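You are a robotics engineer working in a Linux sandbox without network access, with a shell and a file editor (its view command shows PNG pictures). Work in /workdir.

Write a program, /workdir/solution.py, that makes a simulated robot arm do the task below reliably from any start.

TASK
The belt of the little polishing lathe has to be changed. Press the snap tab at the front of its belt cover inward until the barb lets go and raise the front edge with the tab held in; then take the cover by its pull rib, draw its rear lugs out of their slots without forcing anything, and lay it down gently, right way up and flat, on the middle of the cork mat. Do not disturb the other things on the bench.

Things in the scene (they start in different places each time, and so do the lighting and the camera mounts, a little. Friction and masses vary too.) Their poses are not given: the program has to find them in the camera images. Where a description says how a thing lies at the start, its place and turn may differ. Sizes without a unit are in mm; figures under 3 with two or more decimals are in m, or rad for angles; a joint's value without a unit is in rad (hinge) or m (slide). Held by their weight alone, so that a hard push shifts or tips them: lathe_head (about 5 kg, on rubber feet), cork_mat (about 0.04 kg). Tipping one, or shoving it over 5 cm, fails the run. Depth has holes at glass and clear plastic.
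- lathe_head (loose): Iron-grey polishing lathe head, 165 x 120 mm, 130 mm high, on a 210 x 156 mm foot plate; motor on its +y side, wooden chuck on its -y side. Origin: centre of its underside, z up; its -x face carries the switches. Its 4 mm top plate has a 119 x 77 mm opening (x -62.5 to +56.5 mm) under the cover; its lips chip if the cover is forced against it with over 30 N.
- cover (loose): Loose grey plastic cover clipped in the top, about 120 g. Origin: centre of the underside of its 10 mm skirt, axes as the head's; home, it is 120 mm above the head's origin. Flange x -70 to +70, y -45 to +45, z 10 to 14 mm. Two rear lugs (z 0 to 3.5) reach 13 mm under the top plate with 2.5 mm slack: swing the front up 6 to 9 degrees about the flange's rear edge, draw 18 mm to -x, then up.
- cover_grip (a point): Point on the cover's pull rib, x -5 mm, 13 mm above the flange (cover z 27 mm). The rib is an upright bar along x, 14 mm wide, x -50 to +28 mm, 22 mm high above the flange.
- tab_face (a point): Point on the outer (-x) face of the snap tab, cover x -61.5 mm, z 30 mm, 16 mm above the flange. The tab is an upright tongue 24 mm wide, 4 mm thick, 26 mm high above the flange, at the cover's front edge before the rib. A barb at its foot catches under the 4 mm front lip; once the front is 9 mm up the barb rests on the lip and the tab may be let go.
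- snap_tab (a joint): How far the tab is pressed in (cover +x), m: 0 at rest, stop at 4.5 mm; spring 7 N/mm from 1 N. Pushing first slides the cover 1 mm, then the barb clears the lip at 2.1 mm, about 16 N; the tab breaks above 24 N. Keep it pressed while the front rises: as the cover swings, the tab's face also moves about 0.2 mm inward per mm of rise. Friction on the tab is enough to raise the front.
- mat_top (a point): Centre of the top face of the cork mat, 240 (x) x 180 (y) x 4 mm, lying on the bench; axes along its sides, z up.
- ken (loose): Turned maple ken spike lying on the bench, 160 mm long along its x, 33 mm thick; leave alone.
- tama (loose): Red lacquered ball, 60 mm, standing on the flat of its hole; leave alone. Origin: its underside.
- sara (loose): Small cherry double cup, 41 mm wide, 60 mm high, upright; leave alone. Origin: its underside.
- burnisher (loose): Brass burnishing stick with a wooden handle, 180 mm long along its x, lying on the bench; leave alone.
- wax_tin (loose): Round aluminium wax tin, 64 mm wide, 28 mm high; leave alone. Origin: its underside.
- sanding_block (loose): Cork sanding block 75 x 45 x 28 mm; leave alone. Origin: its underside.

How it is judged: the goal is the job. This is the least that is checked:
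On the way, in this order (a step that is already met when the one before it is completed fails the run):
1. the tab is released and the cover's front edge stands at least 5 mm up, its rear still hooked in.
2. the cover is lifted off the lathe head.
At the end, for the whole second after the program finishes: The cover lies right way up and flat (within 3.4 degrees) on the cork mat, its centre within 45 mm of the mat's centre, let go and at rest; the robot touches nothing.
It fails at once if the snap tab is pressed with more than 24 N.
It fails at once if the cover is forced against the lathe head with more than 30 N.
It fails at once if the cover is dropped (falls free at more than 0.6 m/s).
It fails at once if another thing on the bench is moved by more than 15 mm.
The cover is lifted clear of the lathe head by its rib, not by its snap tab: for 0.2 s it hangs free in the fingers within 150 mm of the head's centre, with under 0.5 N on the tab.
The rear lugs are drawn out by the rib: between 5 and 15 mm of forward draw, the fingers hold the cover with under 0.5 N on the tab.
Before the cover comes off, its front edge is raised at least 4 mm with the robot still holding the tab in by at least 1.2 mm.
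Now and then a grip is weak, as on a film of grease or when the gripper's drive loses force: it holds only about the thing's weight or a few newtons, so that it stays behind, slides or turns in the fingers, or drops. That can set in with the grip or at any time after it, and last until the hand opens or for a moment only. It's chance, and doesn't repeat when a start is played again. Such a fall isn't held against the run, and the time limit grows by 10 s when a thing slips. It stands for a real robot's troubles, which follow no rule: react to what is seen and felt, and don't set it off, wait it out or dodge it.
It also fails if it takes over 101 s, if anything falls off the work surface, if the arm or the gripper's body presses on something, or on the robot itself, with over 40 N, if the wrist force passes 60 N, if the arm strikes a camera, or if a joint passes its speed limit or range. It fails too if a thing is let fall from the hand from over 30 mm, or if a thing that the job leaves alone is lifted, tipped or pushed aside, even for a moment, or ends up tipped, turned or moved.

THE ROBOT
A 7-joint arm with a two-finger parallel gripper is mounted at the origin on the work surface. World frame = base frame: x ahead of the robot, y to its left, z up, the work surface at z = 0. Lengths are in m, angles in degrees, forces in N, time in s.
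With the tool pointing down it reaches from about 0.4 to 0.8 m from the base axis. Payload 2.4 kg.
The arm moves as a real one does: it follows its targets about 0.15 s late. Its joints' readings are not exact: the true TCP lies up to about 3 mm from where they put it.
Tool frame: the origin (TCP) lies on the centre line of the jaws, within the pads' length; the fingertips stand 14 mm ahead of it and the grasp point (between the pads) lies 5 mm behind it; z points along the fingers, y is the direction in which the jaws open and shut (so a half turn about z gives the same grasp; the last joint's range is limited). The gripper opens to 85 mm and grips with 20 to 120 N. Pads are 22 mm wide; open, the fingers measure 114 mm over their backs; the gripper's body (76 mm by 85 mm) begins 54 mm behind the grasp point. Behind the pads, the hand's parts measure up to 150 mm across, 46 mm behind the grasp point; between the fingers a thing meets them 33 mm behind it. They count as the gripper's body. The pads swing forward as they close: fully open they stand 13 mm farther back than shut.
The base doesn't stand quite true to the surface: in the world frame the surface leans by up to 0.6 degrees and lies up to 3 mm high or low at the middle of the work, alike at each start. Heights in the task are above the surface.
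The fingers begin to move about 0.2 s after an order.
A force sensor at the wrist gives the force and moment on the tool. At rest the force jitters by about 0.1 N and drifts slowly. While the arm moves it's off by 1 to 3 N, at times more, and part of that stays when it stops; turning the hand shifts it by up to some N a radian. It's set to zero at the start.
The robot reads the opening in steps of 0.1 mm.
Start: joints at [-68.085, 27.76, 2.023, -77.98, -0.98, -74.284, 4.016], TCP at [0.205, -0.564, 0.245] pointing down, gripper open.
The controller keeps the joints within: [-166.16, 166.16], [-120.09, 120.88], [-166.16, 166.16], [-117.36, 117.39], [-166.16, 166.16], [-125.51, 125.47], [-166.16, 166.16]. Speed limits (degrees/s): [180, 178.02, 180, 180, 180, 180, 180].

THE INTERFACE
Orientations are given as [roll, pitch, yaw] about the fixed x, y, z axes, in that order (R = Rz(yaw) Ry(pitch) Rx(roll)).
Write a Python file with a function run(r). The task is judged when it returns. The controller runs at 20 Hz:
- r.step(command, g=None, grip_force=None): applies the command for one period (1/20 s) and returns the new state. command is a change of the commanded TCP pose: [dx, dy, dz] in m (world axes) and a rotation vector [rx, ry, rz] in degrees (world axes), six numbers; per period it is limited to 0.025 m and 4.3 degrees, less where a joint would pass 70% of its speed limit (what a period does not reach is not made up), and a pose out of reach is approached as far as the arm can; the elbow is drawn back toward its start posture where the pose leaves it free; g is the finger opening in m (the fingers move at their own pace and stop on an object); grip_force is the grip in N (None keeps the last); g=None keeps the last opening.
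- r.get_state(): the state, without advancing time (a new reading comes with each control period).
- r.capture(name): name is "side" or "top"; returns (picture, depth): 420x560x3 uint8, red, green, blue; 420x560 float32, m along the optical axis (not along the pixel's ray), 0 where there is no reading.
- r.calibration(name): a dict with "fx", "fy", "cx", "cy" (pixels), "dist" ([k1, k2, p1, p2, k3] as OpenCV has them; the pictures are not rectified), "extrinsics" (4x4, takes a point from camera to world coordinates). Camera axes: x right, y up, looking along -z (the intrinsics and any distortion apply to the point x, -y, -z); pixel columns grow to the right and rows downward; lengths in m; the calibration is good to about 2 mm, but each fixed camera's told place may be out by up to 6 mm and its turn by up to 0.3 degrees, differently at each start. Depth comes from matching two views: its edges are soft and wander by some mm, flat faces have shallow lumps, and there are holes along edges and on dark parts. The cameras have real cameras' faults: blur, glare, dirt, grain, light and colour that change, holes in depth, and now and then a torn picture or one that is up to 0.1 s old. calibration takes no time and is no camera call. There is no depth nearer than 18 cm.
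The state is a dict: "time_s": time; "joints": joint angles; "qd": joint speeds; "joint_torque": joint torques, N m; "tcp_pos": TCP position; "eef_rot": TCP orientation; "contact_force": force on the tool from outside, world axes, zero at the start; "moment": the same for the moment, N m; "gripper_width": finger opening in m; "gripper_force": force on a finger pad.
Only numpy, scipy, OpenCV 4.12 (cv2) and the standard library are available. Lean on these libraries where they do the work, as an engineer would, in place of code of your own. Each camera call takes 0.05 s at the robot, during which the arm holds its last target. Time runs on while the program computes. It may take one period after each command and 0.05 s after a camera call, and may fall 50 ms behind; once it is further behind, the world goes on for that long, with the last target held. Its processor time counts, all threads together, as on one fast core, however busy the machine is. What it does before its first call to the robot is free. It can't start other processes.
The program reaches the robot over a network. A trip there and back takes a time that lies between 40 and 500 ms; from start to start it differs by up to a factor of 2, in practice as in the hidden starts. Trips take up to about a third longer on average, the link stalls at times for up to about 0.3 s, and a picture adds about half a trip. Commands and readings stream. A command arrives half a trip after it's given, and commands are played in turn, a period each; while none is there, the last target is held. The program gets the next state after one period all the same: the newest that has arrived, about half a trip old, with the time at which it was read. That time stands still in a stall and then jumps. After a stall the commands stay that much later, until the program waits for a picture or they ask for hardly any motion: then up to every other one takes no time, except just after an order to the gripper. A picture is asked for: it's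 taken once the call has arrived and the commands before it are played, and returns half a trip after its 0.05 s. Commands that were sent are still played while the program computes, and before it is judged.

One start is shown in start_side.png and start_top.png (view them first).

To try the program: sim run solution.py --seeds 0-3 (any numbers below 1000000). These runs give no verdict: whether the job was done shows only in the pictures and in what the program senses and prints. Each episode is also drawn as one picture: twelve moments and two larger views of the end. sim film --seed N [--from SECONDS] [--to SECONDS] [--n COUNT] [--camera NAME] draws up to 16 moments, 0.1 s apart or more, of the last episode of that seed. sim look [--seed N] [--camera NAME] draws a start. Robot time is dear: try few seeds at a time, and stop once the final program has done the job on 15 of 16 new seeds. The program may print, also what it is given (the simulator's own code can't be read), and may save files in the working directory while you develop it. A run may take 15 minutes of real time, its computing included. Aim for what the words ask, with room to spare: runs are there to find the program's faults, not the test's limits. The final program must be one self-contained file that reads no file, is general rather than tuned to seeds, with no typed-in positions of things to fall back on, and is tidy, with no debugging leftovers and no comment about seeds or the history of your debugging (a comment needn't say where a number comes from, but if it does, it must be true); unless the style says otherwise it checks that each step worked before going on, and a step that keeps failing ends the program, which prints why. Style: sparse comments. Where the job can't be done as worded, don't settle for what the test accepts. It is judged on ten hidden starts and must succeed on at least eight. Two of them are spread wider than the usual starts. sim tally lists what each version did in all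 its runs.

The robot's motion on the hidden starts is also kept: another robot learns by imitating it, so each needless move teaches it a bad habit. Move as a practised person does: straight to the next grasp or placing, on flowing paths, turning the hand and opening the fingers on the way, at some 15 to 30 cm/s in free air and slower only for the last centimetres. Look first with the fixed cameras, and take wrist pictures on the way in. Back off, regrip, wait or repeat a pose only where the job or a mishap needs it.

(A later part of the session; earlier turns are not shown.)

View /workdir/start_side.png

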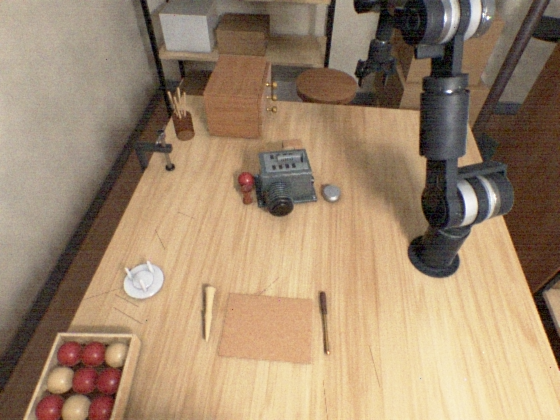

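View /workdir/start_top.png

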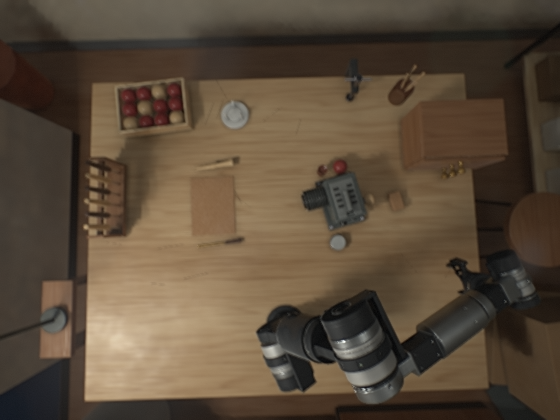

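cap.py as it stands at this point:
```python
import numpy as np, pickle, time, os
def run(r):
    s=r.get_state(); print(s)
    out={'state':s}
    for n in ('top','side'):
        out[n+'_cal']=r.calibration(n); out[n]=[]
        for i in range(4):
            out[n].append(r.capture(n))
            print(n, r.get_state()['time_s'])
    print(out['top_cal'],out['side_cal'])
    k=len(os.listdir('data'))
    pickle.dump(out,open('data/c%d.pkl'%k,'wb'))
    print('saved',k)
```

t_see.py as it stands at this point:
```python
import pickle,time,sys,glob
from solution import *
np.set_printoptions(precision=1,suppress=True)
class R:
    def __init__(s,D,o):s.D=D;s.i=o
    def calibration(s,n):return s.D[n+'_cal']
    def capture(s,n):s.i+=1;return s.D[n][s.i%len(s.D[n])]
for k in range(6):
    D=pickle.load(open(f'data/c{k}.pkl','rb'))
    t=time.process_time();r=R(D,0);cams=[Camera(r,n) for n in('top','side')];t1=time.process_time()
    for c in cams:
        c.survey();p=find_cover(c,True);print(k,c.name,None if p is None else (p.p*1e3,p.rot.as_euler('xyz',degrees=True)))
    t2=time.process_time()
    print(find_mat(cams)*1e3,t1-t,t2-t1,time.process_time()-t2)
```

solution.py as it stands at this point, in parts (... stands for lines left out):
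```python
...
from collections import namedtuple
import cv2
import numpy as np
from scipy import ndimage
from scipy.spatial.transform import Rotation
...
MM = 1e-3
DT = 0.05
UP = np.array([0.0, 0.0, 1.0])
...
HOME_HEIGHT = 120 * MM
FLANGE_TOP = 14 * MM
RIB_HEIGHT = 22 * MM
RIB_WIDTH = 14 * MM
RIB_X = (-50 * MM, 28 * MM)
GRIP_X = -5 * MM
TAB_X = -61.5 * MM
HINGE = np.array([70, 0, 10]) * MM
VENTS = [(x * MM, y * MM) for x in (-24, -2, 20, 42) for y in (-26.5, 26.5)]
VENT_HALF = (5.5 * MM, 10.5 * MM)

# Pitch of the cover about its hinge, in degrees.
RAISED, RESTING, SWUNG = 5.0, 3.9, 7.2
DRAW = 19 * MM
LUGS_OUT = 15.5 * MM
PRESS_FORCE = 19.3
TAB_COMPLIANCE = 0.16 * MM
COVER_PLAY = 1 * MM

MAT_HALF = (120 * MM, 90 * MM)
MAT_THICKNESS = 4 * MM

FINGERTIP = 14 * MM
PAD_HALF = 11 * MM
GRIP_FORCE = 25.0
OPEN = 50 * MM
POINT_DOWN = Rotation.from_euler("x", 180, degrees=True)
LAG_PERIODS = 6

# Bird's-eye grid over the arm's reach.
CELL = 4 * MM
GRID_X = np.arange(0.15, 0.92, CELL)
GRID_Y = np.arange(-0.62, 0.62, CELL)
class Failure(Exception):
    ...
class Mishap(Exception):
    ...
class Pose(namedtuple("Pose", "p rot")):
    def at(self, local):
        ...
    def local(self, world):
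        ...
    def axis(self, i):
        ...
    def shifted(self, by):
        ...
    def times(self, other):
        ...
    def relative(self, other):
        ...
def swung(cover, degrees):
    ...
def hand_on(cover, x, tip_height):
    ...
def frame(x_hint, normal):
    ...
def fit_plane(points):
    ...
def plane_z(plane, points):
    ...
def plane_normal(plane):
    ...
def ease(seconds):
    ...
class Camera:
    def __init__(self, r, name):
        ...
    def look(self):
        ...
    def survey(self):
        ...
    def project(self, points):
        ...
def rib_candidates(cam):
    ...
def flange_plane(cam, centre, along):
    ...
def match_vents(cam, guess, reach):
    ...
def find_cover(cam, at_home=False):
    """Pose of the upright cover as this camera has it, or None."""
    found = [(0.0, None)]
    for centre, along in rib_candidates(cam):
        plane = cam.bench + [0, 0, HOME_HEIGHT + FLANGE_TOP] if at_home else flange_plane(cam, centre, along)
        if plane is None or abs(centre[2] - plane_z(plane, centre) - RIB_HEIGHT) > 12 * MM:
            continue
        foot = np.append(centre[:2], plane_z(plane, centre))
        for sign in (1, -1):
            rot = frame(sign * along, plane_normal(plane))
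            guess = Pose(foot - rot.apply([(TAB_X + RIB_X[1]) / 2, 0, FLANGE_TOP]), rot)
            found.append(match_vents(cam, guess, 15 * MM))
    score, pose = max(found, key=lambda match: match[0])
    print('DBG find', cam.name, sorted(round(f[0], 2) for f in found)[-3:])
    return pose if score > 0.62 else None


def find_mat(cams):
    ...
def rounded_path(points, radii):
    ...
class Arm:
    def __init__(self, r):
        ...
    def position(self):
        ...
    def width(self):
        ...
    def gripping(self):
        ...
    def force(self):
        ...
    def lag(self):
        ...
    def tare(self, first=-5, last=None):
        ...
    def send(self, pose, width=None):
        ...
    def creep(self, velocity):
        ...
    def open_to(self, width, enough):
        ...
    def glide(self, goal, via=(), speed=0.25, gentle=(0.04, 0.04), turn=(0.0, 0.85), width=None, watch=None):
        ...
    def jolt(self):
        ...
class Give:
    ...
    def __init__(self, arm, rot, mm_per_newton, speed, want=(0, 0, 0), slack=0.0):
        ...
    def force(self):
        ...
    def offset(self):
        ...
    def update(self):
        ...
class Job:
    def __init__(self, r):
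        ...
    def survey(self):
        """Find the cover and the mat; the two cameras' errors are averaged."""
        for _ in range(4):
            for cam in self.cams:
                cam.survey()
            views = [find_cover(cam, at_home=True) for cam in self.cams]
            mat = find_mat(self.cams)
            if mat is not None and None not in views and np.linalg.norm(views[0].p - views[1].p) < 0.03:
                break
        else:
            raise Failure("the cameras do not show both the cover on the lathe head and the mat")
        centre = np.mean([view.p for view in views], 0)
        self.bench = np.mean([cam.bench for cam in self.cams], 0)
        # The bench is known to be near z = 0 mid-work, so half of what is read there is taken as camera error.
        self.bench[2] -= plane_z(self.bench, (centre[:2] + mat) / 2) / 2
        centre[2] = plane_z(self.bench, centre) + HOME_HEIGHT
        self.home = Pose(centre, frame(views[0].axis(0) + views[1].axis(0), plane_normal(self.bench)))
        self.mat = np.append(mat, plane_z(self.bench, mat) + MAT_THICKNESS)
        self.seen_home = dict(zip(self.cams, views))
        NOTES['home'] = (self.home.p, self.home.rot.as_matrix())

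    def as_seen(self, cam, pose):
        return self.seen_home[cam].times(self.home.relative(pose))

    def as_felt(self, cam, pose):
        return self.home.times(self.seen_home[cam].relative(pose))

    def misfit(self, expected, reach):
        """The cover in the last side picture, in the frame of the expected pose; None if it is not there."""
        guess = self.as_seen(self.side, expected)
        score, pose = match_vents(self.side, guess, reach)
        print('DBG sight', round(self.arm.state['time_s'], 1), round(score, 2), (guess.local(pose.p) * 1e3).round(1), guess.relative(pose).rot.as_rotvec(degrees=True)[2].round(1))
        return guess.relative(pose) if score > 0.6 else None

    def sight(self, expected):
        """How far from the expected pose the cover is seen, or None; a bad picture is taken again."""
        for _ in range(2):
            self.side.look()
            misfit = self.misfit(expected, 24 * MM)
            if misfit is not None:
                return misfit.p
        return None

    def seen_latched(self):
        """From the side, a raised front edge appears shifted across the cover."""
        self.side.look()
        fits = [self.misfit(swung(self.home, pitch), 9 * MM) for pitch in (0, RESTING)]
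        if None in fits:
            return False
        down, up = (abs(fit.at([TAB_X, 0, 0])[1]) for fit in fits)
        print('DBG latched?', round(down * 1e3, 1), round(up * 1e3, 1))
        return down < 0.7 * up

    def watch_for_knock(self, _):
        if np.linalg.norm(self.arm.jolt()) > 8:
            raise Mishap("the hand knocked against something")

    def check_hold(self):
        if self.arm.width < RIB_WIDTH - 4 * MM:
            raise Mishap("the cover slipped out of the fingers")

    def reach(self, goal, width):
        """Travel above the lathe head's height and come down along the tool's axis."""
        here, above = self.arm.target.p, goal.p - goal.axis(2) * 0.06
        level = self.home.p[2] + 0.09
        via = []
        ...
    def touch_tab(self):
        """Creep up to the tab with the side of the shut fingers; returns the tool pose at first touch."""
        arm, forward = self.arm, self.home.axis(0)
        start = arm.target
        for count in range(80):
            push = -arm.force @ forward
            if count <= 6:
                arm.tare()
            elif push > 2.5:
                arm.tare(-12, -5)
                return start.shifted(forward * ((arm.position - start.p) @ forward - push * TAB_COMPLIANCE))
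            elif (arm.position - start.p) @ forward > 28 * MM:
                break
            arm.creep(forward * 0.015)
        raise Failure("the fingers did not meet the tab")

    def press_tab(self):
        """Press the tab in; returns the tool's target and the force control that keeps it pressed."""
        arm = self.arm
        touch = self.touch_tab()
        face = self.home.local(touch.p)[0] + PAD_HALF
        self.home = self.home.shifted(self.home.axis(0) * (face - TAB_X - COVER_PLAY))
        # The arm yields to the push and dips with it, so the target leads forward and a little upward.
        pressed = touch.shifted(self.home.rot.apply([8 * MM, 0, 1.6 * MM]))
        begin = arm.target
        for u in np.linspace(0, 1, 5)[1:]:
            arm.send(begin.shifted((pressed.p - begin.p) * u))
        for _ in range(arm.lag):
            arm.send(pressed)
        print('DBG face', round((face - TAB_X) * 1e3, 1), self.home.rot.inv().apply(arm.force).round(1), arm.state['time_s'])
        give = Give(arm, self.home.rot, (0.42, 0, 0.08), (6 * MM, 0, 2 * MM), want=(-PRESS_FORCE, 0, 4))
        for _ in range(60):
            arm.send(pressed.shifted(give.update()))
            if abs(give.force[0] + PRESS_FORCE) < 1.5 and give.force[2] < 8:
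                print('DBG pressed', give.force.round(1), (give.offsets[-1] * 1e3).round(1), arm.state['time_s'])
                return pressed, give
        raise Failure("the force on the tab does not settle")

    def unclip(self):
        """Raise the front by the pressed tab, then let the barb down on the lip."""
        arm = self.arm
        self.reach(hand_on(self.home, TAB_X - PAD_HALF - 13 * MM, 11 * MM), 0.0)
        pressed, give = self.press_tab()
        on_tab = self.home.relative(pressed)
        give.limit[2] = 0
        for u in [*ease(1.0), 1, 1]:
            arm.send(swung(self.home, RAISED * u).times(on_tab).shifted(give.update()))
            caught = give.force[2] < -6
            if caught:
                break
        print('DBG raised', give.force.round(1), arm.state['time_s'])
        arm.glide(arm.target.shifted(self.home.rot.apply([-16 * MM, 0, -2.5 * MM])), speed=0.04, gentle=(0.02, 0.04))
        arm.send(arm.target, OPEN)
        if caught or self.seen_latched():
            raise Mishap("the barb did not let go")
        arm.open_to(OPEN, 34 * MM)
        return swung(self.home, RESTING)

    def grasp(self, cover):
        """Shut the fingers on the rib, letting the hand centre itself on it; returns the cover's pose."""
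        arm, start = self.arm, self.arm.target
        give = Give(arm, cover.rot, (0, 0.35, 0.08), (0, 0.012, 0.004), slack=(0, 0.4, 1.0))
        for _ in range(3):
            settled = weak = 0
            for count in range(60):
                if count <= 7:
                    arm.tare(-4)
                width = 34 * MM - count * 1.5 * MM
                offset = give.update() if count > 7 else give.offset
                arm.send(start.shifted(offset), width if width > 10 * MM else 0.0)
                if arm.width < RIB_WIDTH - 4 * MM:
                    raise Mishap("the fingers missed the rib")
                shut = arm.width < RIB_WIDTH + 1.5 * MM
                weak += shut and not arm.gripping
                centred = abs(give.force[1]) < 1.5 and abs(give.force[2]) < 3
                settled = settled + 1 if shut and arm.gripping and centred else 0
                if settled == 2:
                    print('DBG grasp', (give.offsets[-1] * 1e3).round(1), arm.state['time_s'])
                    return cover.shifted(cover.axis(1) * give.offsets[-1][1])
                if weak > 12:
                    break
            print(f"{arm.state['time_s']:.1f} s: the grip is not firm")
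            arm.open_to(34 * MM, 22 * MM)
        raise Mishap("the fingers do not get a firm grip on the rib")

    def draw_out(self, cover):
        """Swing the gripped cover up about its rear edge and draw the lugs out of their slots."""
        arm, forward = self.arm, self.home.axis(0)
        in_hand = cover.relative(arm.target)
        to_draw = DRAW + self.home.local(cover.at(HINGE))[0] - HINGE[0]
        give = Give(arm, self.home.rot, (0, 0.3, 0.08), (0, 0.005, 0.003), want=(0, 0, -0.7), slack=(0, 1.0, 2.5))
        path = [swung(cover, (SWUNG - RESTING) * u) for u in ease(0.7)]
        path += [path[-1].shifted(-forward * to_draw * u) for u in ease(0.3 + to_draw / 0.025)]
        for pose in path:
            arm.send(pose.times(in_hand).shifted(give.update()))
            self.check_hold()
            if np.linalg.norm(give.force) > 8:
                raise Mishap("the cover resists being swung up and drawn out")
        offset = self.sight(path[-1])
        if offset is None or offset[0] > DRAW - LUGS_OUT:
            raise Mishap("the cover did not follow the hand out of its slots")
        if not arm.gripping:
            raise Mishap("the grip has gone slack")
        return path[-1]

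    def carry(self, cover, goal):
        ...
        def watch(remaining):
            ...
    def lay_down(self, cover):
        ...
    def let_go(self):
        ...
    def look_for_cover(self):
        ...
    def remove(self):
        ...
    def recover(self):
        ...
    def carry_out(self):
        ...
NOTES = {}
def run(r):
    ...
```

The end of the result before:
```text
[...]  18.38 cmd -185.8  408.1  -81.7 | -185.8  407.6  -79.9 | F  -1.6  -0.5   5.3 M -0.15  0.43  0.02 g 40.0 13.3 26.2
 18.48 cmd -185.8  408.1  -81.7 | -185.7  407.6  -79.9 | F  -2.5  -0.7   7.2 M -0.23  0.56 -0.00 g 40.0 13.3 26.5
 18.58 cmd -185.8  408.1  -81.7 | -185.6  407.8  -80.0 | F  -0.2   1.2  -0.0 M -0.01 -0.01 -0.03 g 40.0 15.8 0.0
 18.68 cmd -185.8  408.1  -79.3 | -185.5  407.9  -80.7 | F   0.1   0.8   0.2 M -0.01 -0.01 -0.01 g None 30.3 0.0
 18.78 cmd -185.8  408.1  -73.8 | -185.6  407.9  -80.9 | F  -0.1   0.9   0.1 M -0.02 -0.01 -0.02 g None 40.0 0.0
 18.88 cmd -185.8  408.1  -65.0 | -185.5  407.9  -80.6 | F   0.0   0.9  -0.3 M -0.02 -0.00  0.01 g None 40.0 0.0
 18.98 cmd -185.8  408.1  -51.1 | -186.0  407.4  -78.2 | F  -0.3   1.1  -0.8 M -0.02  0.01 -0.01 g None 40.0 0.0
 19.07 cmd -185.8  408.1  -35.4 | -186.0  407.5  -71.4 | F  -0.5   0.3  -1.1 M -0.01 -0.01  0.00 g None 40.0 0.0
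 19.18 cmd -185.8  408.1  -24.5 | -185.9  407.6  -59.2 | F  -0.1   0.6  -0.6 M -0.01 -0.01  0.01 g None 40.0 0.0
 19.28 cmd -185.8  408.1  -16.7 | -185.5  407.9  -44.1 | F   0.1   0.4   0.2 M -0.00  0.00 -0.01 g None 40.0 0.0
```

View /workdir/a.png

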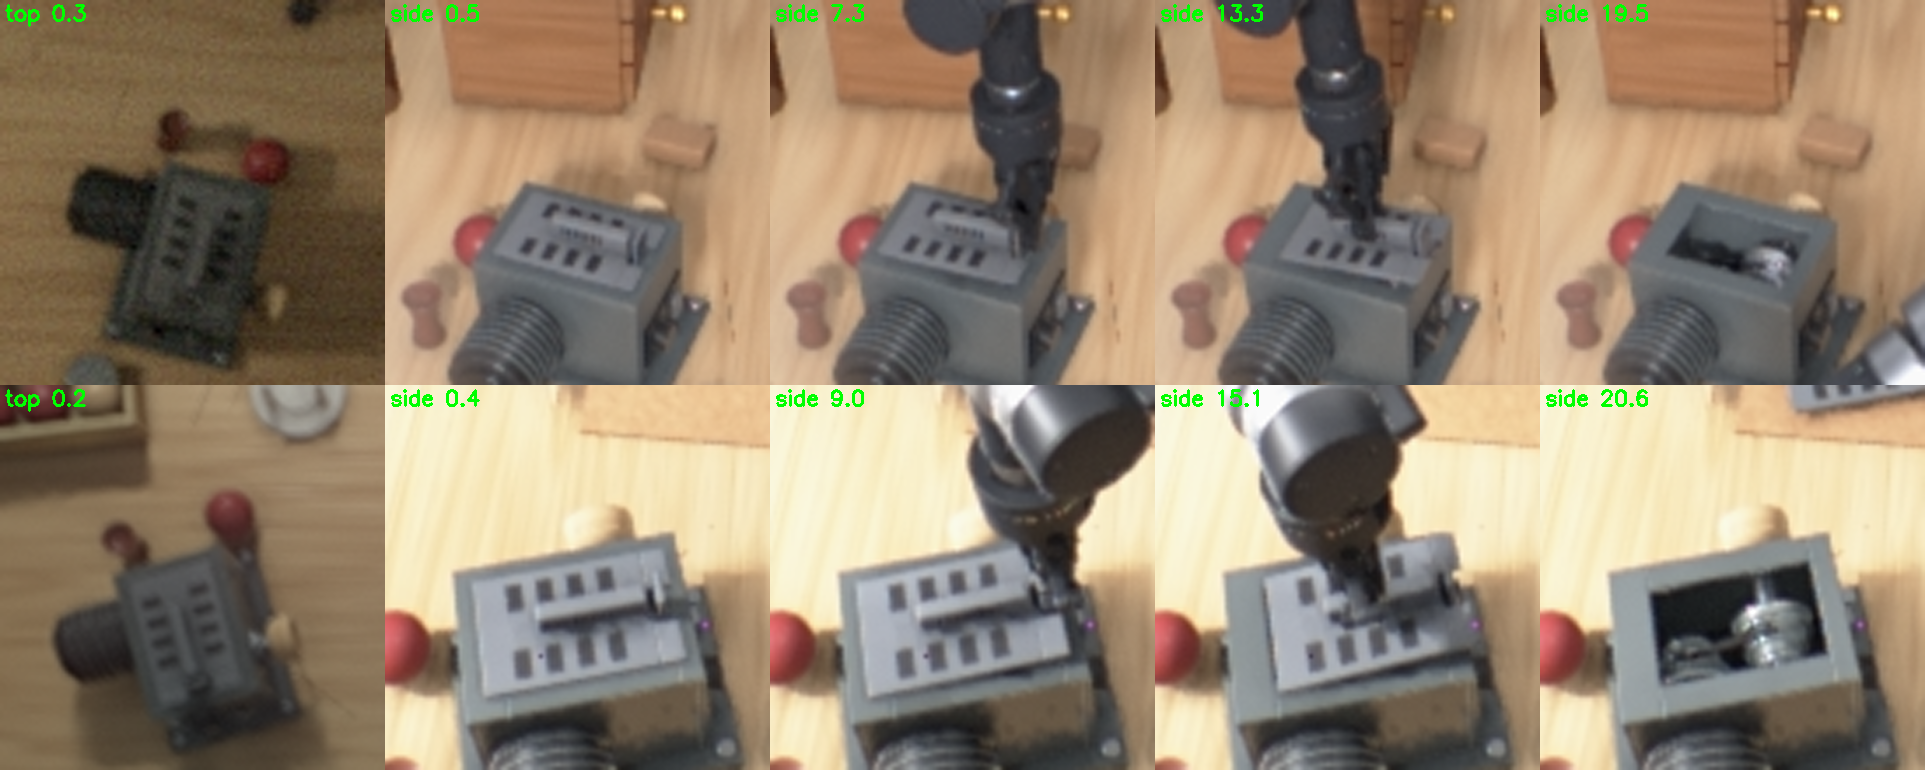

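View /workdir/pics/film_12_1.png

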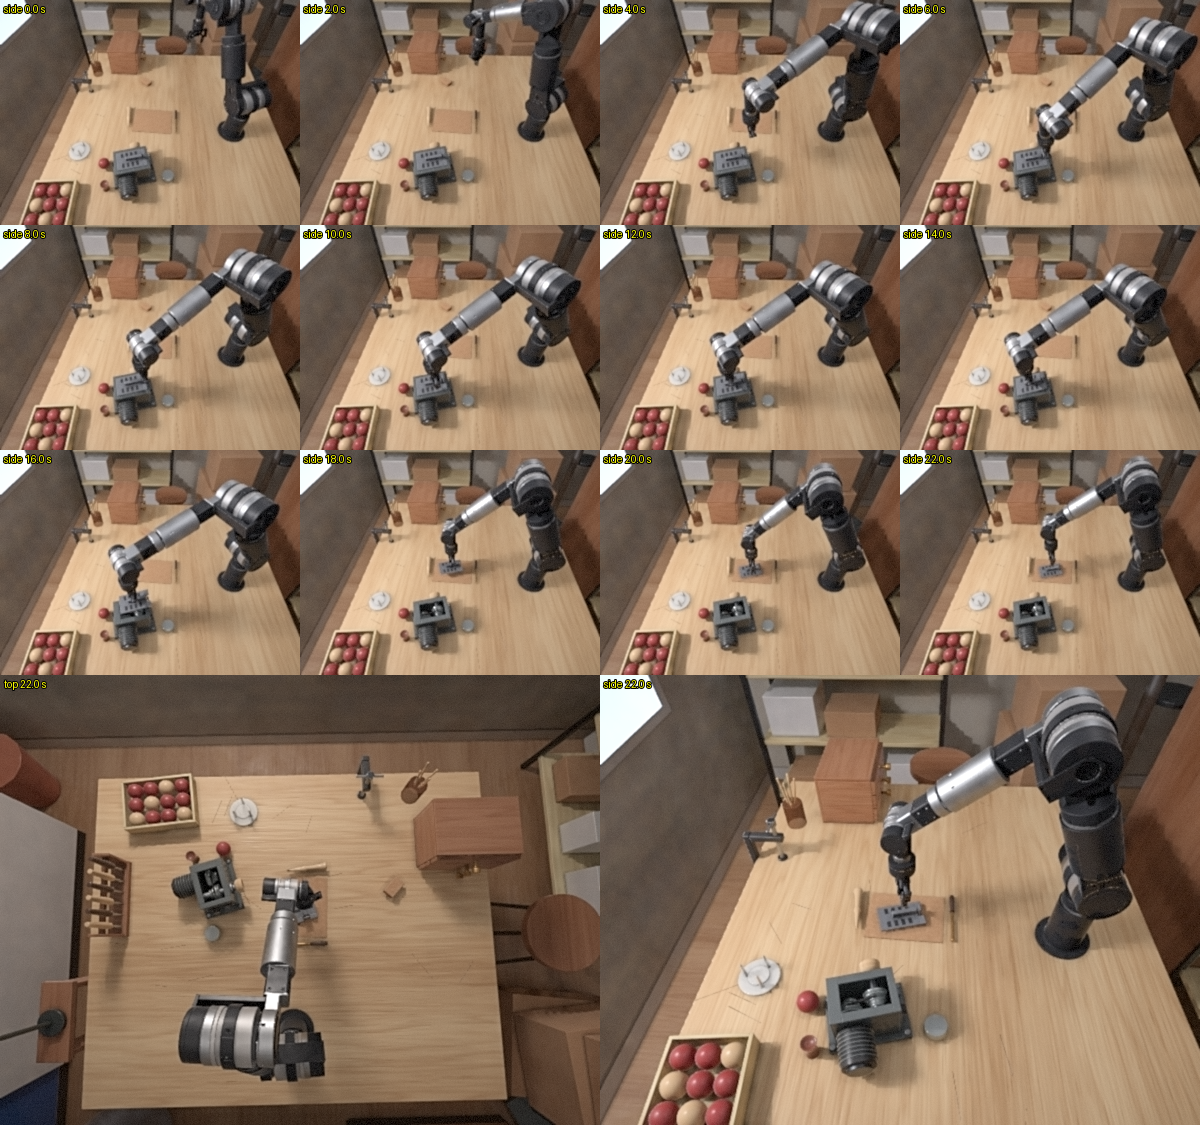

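```bash
cd /workdir; cat > t_rise.py <<'E'
import pickle,glob,solution
from solution import *
solution.print=lambda *a:None
for f in sorted(glob.glob('logs/*')):
    D=pickle.load(open(f,'rb'));sh=[s for s in D['shots'] if s[0]=='side']
    class R:
        i=-1
        def calibration(s,n):return D['cal'][n]
        def capture(s,n):s.i+=1;return sh[s.i][2]
    c=Camera(R(),'side');c.survey();h=find_cover(c,True);d0=c.depth
    out=[]
    for k in (1,2):
        c.look();v=[]
        for xs in ((-55,-20),(35,62)):
            x,y=np.mgrid[xs[0]:xs[1]:2,18:38:2]*MM
            uv,_=c.project(h.at(np.column_stack([x.ravel(),y.ravel(),np.full(x.size,FLANGE_TOP)])))
            u,w=np.rint(uv).astype(int).T;ok=(c.depth[w,u]>0)&(d0[w,u]>0)
            v.append(np.median(((c.depth-d0)*c.rays[...,2])[w,u][ok])*1e3)
        out.append((round(sh[k][1]['time_s'],1),np.round(v,1).tolist()))
    print(f,out)
E
python t_rise.py
```

```text
logs/0_377839.pkl [(13.9, [0.4000000059604645, 1.0]), (16.1, [-0.0, 0.6000000238418579])]
logs/1_377839.pkl [(9.1, [8.199999809265137, 0.6000000238418579]), (10.3, [6.300000190734863, 0.5])]
logs/2_361409.pkl [(7.7, [9.0, 2.5]), (11.9, [11.300000190734863, 0.6000000238418579])]
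logs/3_371784.pkl [(7.3, [6.599999904632568, 1.7999999523162842]), (13.3, [9.199999809265137, -1.2999999523162842])]
logs/4_384815.pkl [(8.9, [6.5, 1.399999976158142]), (13.2, [9.899999618530273, -2.5])]
logs/5_360350.pkl [(9.0, [6.0, 2.200000047683716]), (15.1, [11.300000190734863, -0.30000001192092896])]
```

```bash
cd /workdir; python - <<'E'
s=open('solution.py').read()
def rep(a,b):
    global s
    assert s.count(a)==1,a
    s=s.replace(a,b)
i=s.index('    def misfit(');j=s.index('    def watch_for_knock')
s=s[:i]+'''    def sight(self, expected):
        """How far from the expected pose the cover is seen, or None; a bad picture is taken again."""
        guess = self.as_seen(self.side, expected)
        for _ in range(2):
            self.side.look()
            score, pose = match_vents(self.side, guess, 24 * MM)
            print('DBG sight', round(self.arm.state['time_s'], 1), round(score, 2), (guess.local(pose.p) * 1e3).round(1))
            if score > MATCH_SCORE:
                return guess.local(pose.p)
        return None

    def seen_latched(self):
        """Whether the front of the flange is still as low as in the first side picture."""
        x, y = np.mgrid[-55:-20:2, 18:38:2].reshape(2, -1) * MM
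        flange = self.seen_home[self.side].at(np.column_stack([x, y, np.full_like(x, FLANGE_TOP)]))
        u, v = np.clip(np.rint(self.side.project(flange)[0]).astype(int), 0, [559, 419]).T
        before = self.first_depth[v, u]
        for _ in range(2):
            self.side.look()
            now = self.side.depth[v, u]
            rise = ((now - before) * self.side.rays[v, u, 2])[(now > 0) & (before > 0)]
            print('DBG rise', round(float(np.median(rise)) * 1e3, 1))
            if len(rise) < 30 or np.median(rise) > 3 * MM:
                return False
        return True

'''+s[j:]
rep("        self.seen_home = dict(zip(self.cams, views))\n","        self.seen_home = dict(zip(self.cams, views))\n        self.first_depth = self.side.depth\n")
rep("score > 0.62","score > MATCH_SCORE")
rep("VENT_HALF = (5.5 * MM, 10.5 * MM)\n","VENT_HALF = (5.5 * MM, 10.5 * MM)\nMATCH_SCORE = 0.6\n")
rep("DRAW = 19 * MM","DRAW = 19.5 * MM")
rep("        return swung(self.home, RESTING)\n","        return swung(self.home, RESTING).shifted(self.home.axis(0) * COVER_PLAY)\n")
rep("[8 * MM, 0, 1.6 * MM]","[8.7 * MM, 0, 1.9 * MM]")
rep("(0, 0.35, 0.08), (0, 0.012, 0.004)","(0, 0.5, 0.14), (0, 0.02, 0.005)")
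rep("(0, 0.3, 0.08), (0, 0.005, 0.003)","(0, 0.35, 0.1), (0, 0.005, 0.003)")
rep("abs(give.force[1]) < 1.5 and abs(give.force[2]) < 3","abs(give.force[1]) < 2 and abs(give.force[2]) < 4.5")
rep("if count <= 7:","if count <= 6:");rep("if count > 7 else","if count > 6 else")
rep("OPEN = 50 * MM","OPEN = 54 * MM")
open('solution.py','w').write(s)
E
mkdir -p d2; cat > cap.py <<'E'
import pickle
def run(r):
    out={}
    for n in ('top','side'):
        out[n+'_cal']=r.calibration(n); out[n]=[r.capture(n) for i in range(2)]
    k=int(out['top_cal']['extrinsics'][0,3]*1e6)
    pickle.dump(out,open('d2/%d.pkl'%k,'wb'));print(k)
E
sim run cap.py --seeds 100-129 | grep -v -e peaks -e printed | paste - - | awk '{print $2,$NF}' | tr '\n' ' '
cat > t_see.py <<'E'
import pickle,time,sys,glob,solution
from solution import *
np.set_printoptions(precision=1,suppress=True)
msg=[];solution.print=lambda *a:msg.append(a)
class R:
    def __init__(s,D,o):s.D=D;s.i=o
    def calibration(s,n):return s.D[n+'_cal']
    def capture(s,n):return s.D[n][s.i]
ims=[]
for f in sorted(glob.glob('d2/*')):
  D=pickle.load(open(f,'rb'))
  for o in (0,1):
    msg.clear();r=R(D,o);cams=[Camera(r,n) for n in('top','side')];v=[]
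    for c in cams:c.survey();v.append(find_cover(c,True))
    m=find_mat(cams)
    print(f[3:9],[round(float(x[2][-1]),2) for x in msg[:2]],round(float(msg[2][1][0]),2),None if m is None else m*1e3,*( [] if None in v else [v[0].p*1e3,v[0].rot.as_euler('xyz',degrees=True)[2].round(1),(v[1].p-v[0].p)*1e3,v[0].relative(v[1]).rot.as_euler('xyz',degrees=True)[2].round(1)]))
  im=D['top'][1][0][...,::-1].copy();c=cams[0]
  for p in ([*m,0] if m is not None else None,v[0].p if v[0] else None):
    if p is not None:cv2.circle(im,tuple(c.project(np.array([p]))[0][0].astype(int).tolist()),3,(0,255,0),-1)
  ims.append(im[110:270,120:420])
cv2.imwrite('a.png',np.vstack([np.hstack(ims[i:i+6]) for i in range(0,30,6)]))
E
echo; python t_see.py
```

View /workdir/a.png

```text
100: 387453 101: 375318 102: 370196 103: 380961 104: 393919 105: 366297 106: 367742 107: 363782 108: 388178 109: 375499 110: 374283 111: 399018 112: 364647 113: 371692 114: 397175 115: 361808 116: 399112 117: 386229 118: 375524 119: 397138 120: 382706 121: 372444 122: 364790 123: 377218 124: 402398 125: 371607 126: 377152 127: 380373 128: 399078 129: 397560 run run 
361808 [0.74, 0.95] 1.59 [ 494. -132.] [453.7 229.3 123.5] 10.7 [ 3.9 -8.1  0.7] 0.6
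361808 [0.72, 0.95] 1.42 [ 494. -132.] [454.  226.7 123.7] 11.2 [ 3.6 -5.4  0.5] -0.1
363782 [0.94, 0.93] 1.58 [526. 164.] [ 577.8 -255.5  120.6] 7.6 [ 1.1  8.2 -1.2] 0.3
363782 [0.94, 0.9] 1.58 [526. 164.] [ 577.6 -255.4  120.7] 7.5 [ 1.1  8.4 -1. ] 0.3
364647 [0.93, 0.97] 1.49 [558. 220.] [622.2 -67.4 127.4] -16.9 [ -1.6 -11.6  -2. ] 0.3
364647 [0.93, 0.97] 1.59 [558. 220.] [621.7 -67.3 127.3] -17.6 [ -1.1 -11.9  -2. ] 1.0
364790 [0.94, 0.95] 1.18 [526. 204.] [610.  -84.7 118.5] -10.4 [ 5.3 -5.2  7.8] 0.6
364790 [0.96, 0.97] 1.14 [526. 204.] [610.  -84.6 118.5] -10.5 [ 5.4 -4.7  8. ] 0.6
366297 [0.94, 0.94] 1.29 [614. 276.] [ 558.2 -203.3  122.8] -0.1 [ -9.4 -14.1  -4.1] 0.6
366297 [0.94, 0.95] 1.24 [614. 276.] [ 558.3 -203.2  122.7] -0.1 [ -9.2 -14.3  -4.1] 0.7
367742 [0.92, 0.92] 1.03 [ 478. -124.] [568.2 220.  121.2] -1.6 [1.9 4.4 4.7] 0.5
367742 [0.91, 0.94] 0.98 [ 486. -124.] [568.3 219.9 121. ] -1.6 [1.8 4.5 4.9] 0.6
370196 [0.95, 0.9] 1.24 [470. 140.] [ 560.2 -238.   128.2] -7.0 [ -2.8 -11.8  -4.4] 0.8
370196 [0.96, 0.89] 1.22 [462. 140.] [ 560.2 -238.1  128.2] -7.2 [ -2.9 -12.1  -4.7] 0.9
371607 [0.93, 0.95] 1.25 [534. 268.] [503.1 -69.7 125.8] -10.6 [ 1.6  5.4 -1.1] -0.2
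371607 [0.92, 0.95] 1.25 [534. 268.] [503.2 -69.3 126.1] -11.0 [ 1.6  5.  -1.3] 0.3
371692 [0.95, 0.9] 1.19 [510. 316.] [ 422.5 -242.7  117. ] 3.5 [ 0.5 -4.6  3. ] 0.7
371692 [0.94, 0.92] 1.39 [510. 316.] [ 422.5 -242.8  116.8] 3.4 [ 0.5 -4.5  3. ] 0.7
372444 [0.93, 0.85] 1.41 [598. 132.] [ 607.6 -197.9  120.1] 2.7 [13.2  9.2 -1.4] 0.5
372444 [0.93, 0.96] 1.52 [606. 132.] [ 607.4 -197.8  119.9] 2.1 [13.5  9.1 -1.2] 1.4
374283 [0.96, 0.98] 0.73 [ 422. -236.] [555.5 345.4 124.2] 0.0 [16.8 -5.2  8.7] -0.0
374283 [0.97, 0.98] 0.7 [ 518. -220.] [555.5 345.5 124.2] -0.0 [16.7 -5.2  9. ] 0.1
375318 [0.95, 0.89] 1.33 [ 494. -276.] [509.1 143.8 123.9] 3.0 [ 0.8 -2.6  0.9] 0.1
375318 [0.95, 0.89] 1.42 [ 494. -284.] [508.9 144.  123.8] 3.0 [ 0.9 -2.7  1. ] 0.1
375499 [0.91, 0.96] 0.79 [ 566. -188.] [608.3 107.  123.2] -5.8 [-0.2 13.1 -3.4] 0.1
375499 [0.93, 0.96] 1.21 [ 502. -188.] [608.1 107.2 123.2] -5.8 [ 0.  13.  -3.5] 0.1
375524 [0.91, 0.95] 0.83 [ 510. -220.] [521.9  70.  130. ] -10.4 [ 5.4 -3.3 -7.1] 0.7
375524 [0.9, 0.94] 0.89 [ 510. -220.] [521.9  70.  130.1] -10.3 [ 5.4 -3.3 -7.3] 0.7
377152 [0.96, 0.88] 0.77 [510. 100.] [ 572.4 -174.5  124.3] 16.5 [-0.1  2.6  1.3] 0.2
377152 [0.96, 0.91] 0.79 [518. 100.] [ 572.4 -174.4  124.3] 16.4 [-0.2  2.7  1.1] 0.1
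377218 [0.95, 0.92] 0.72 [ 638. -292.] [409.2 256.8 131.7] -10.4 [-1.4 -8.3 -8.5] -0.4
377218 [0.93, 0.93] 0.75 [ 606. -284.] [409.4 257.  131.6] -10.6 [-1.6 -8.4 -8.4] -0.3
380373 [0.97, 0.95] 1.42 [446. 308.] [ 594.1 -181.2  127.9] 14.0 [-3.1 -1.6 -0.1] 0.0
380373 [0.97, 0.92] 1.41 [446. 308.] [ 594.1 -180.9  127.7] 13.9 [-3.1 -1.8  0.1] 0.1
380961 [0.88, 0.83] 1.22 [ 430. -268.] [554.6 302.9 124.8] 12.3 [-4.8 -4.2  2.3] 0.4
380961 [0.88, 0.91] 1.26 [ 430. -268.] [554.6 303.1 124.7] 12.3 [-4.8 -4.5  2.4] 0.4
382706 [0.88, 0.96] 1.38 [558. 284.] [ 476.6 -289.6  121.4] 4.9 [ 4.   1.6 -5.8] 0.9
382706 [0.88, 0.94] 1.41 [558. 284.] [ 476.4 -289.   121.8] 4.8 [ 4.1  0.7 -6.2] 1.0
386229 [0.9, 0.96] 1.43 [478. 156.] [ 624.5 -115.5  122.5] -5.0 [ 1.1 -2.6 -3.7] 0.2
386229 [0.9, 0.95] 1.28 [478. 156.] [ 624.6 -115.7  122.5] -5.1 [ 1.  -2.6 -3.6] 0.5
387453 [0.93, 0.89] 1.11 [470. 324.] [ 658.7 -210.3  116.3] -16.3 [3.1 8.8 2.8] 1.3
387453 [0.93, 0.92] 1.09 [462. 324.] [ 658.7 -210.3  116.1] -15.8 [3.2 9.  2.8] 0.8
388178 [0.96, 0.9] 1.2 [526. 164.] [ 493.5 -134.7  122. ] -5.2 [ 4.2  7.3 -1.2] 0.3
388178 [0.97, 0.92] 1.17 [526. 164.] [ 493.5 -134.8  121.9] -5.2 [ 4.3  7.5 -1.2] 0.4
393919 [0.95, 0.97] 1.22 [494. 260.] [ 486.4 -178.1  116.2] -13.0 [-0.4 -2.   7.3] 0.7
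393919 [0.95, 0.98] 1.23 [494. 260.] [ 486.6 -177.8  116.1] -13.2 [-0.6 -2.1  7.4] 0.8
397138 [0.95, 0.96] 1.05 [502. 180.] [ 519.2 -124.6  124.3] -12.5 [ 0.3  0.6 -8.5] 0.5
397138 [0.95, 0.96] 1.18 [502. 180.] [ 519.1 -124.7  124.3] -12.5 [ 0.4  0.5 -8.4] 0.6
397175 [0.89, 0.95] 1.57 [ 574. -228.] [413.4 289.9 124. ] 6.9 [3.8 8.9 9.3] 0.2
397175 [0.87, 0.96] 1.46 [ 574. -228.] [413.3 289.1 124. ] 7.1 [3.9 9.8 9.4] 0.1
397560 [0.95, 0.92] 1.0 [ 542. -180.] [454.9 332.2 126. ] 13.6 [ 1.4 -5.1 -0.9] -0.2
397560 [0.92, 0.92] 0.98 [ 542. -180.] [454.8 332.2 126.2] 13.4 [ 1.4 -5.2 -0.8] 0.0
399018 [0.91, 0.91] 1.37 [566. 108.] [ 588.7 -301.6  128.9] 4.7 [10.1  4.2 -8.1] 1.2
399018 [0.93, 0.0] 1.37 [566. 108.]
399078 [0.94, 0.87] 1.11 [ 422. -132.] [536.2 125.8 128.6] -3.5 [ 0.4  2.  -8.1] 0.5
399078 [0.94, 0.87] 0.9 [ 422. -132.] [536.2 126.  128.6] -3.5 [ 0.4  1.8 -8.1] 0.4
399112 [0.93, 0.91] 0.75 [518. 108.] [ 544.4 -133.9  119.5] 15.5 [  4.8 -10.3  -2.2] 0.0
399112 [0.94, 0.93] 0.72 [518. 108.] [ 544.5 -134.2  119.5] 15.4 [ 4.7 -9.7 -2.1] 0.1
402398 [0.86, 0.93] 1.37 [ 478. -108.] [585.5 331.5 129.8] 8.5 [-17.4   4.5  -8.7] -0.2
402398 [0.86, 0.96] 1.39 [ 478. -108.] [585.5 331.5 130.1] 8.5 [-17.3   4.5  -9.2] -0.1
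```

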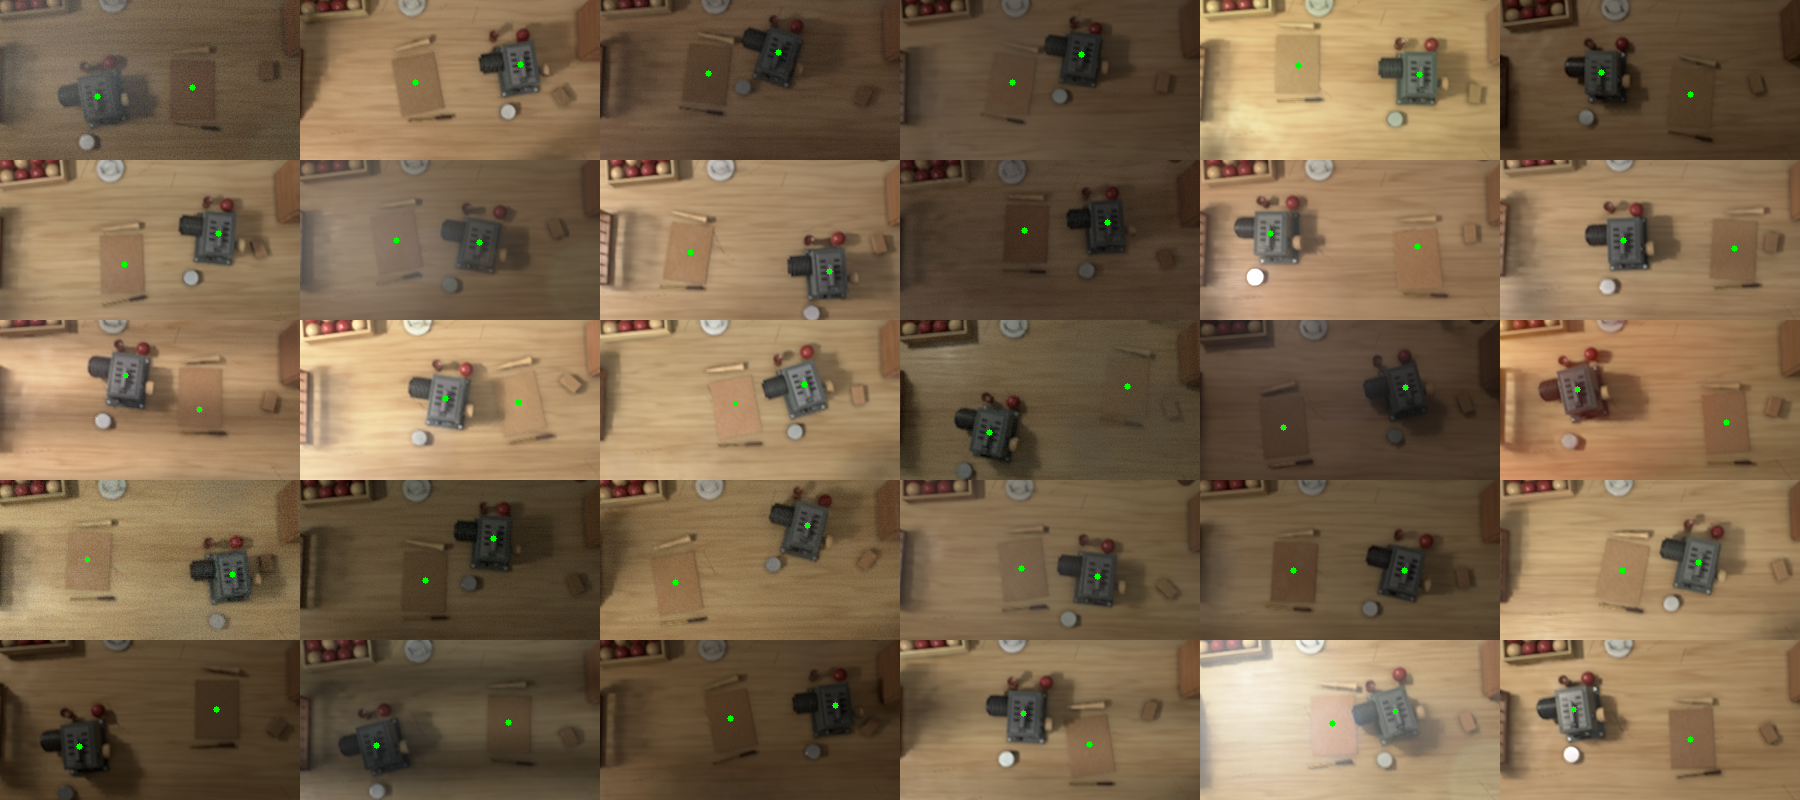

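```bash
cd /workdir; cat > t_m2.py <<'E'
exec(open('t_see.py').read().split('ims=[]')[0])
rows=[]
for k in (374283,375499,377218,399112,375524,377152):
    D=pickle.load(open(f'd2/{k}.pkl','rb'));r=R(D,0);row=[]
    for n in ('top','side'):
        c=Camera(r,n);c.survey()
        x,y=np.meshgrid(GRID_X,GRID_Y,indexing='ij')
        uv,_=c.project(np.dstack([x,y,plane_z(c.bench,np.dstack([x,y]))]))
        o=cv2.remap(D[n][0][0],uv,None,cv2.INTER_LINEAR);L=np.log(o+8.)
        g=lambda a:cv2.cvtColor(np.clip(a,0,255).astype('u1'),cv2.COLOR_GRAY2BGR)
        rg=cv2.GaussianBlur(L[...,0]-L[...,1],None,1)
        row+=[o[...,::-1],g(128+(rg-np.median(rg))*1200),g(128+cv2.GaussianBlur(c.heights-np.median(c.heights),None,1.5)*20000)]
    rows.append(np.hstack(row))
cv2.imwrite('a.png',np.vstack(rows))
E
python t_m2.py
```

View /workdir/a.png

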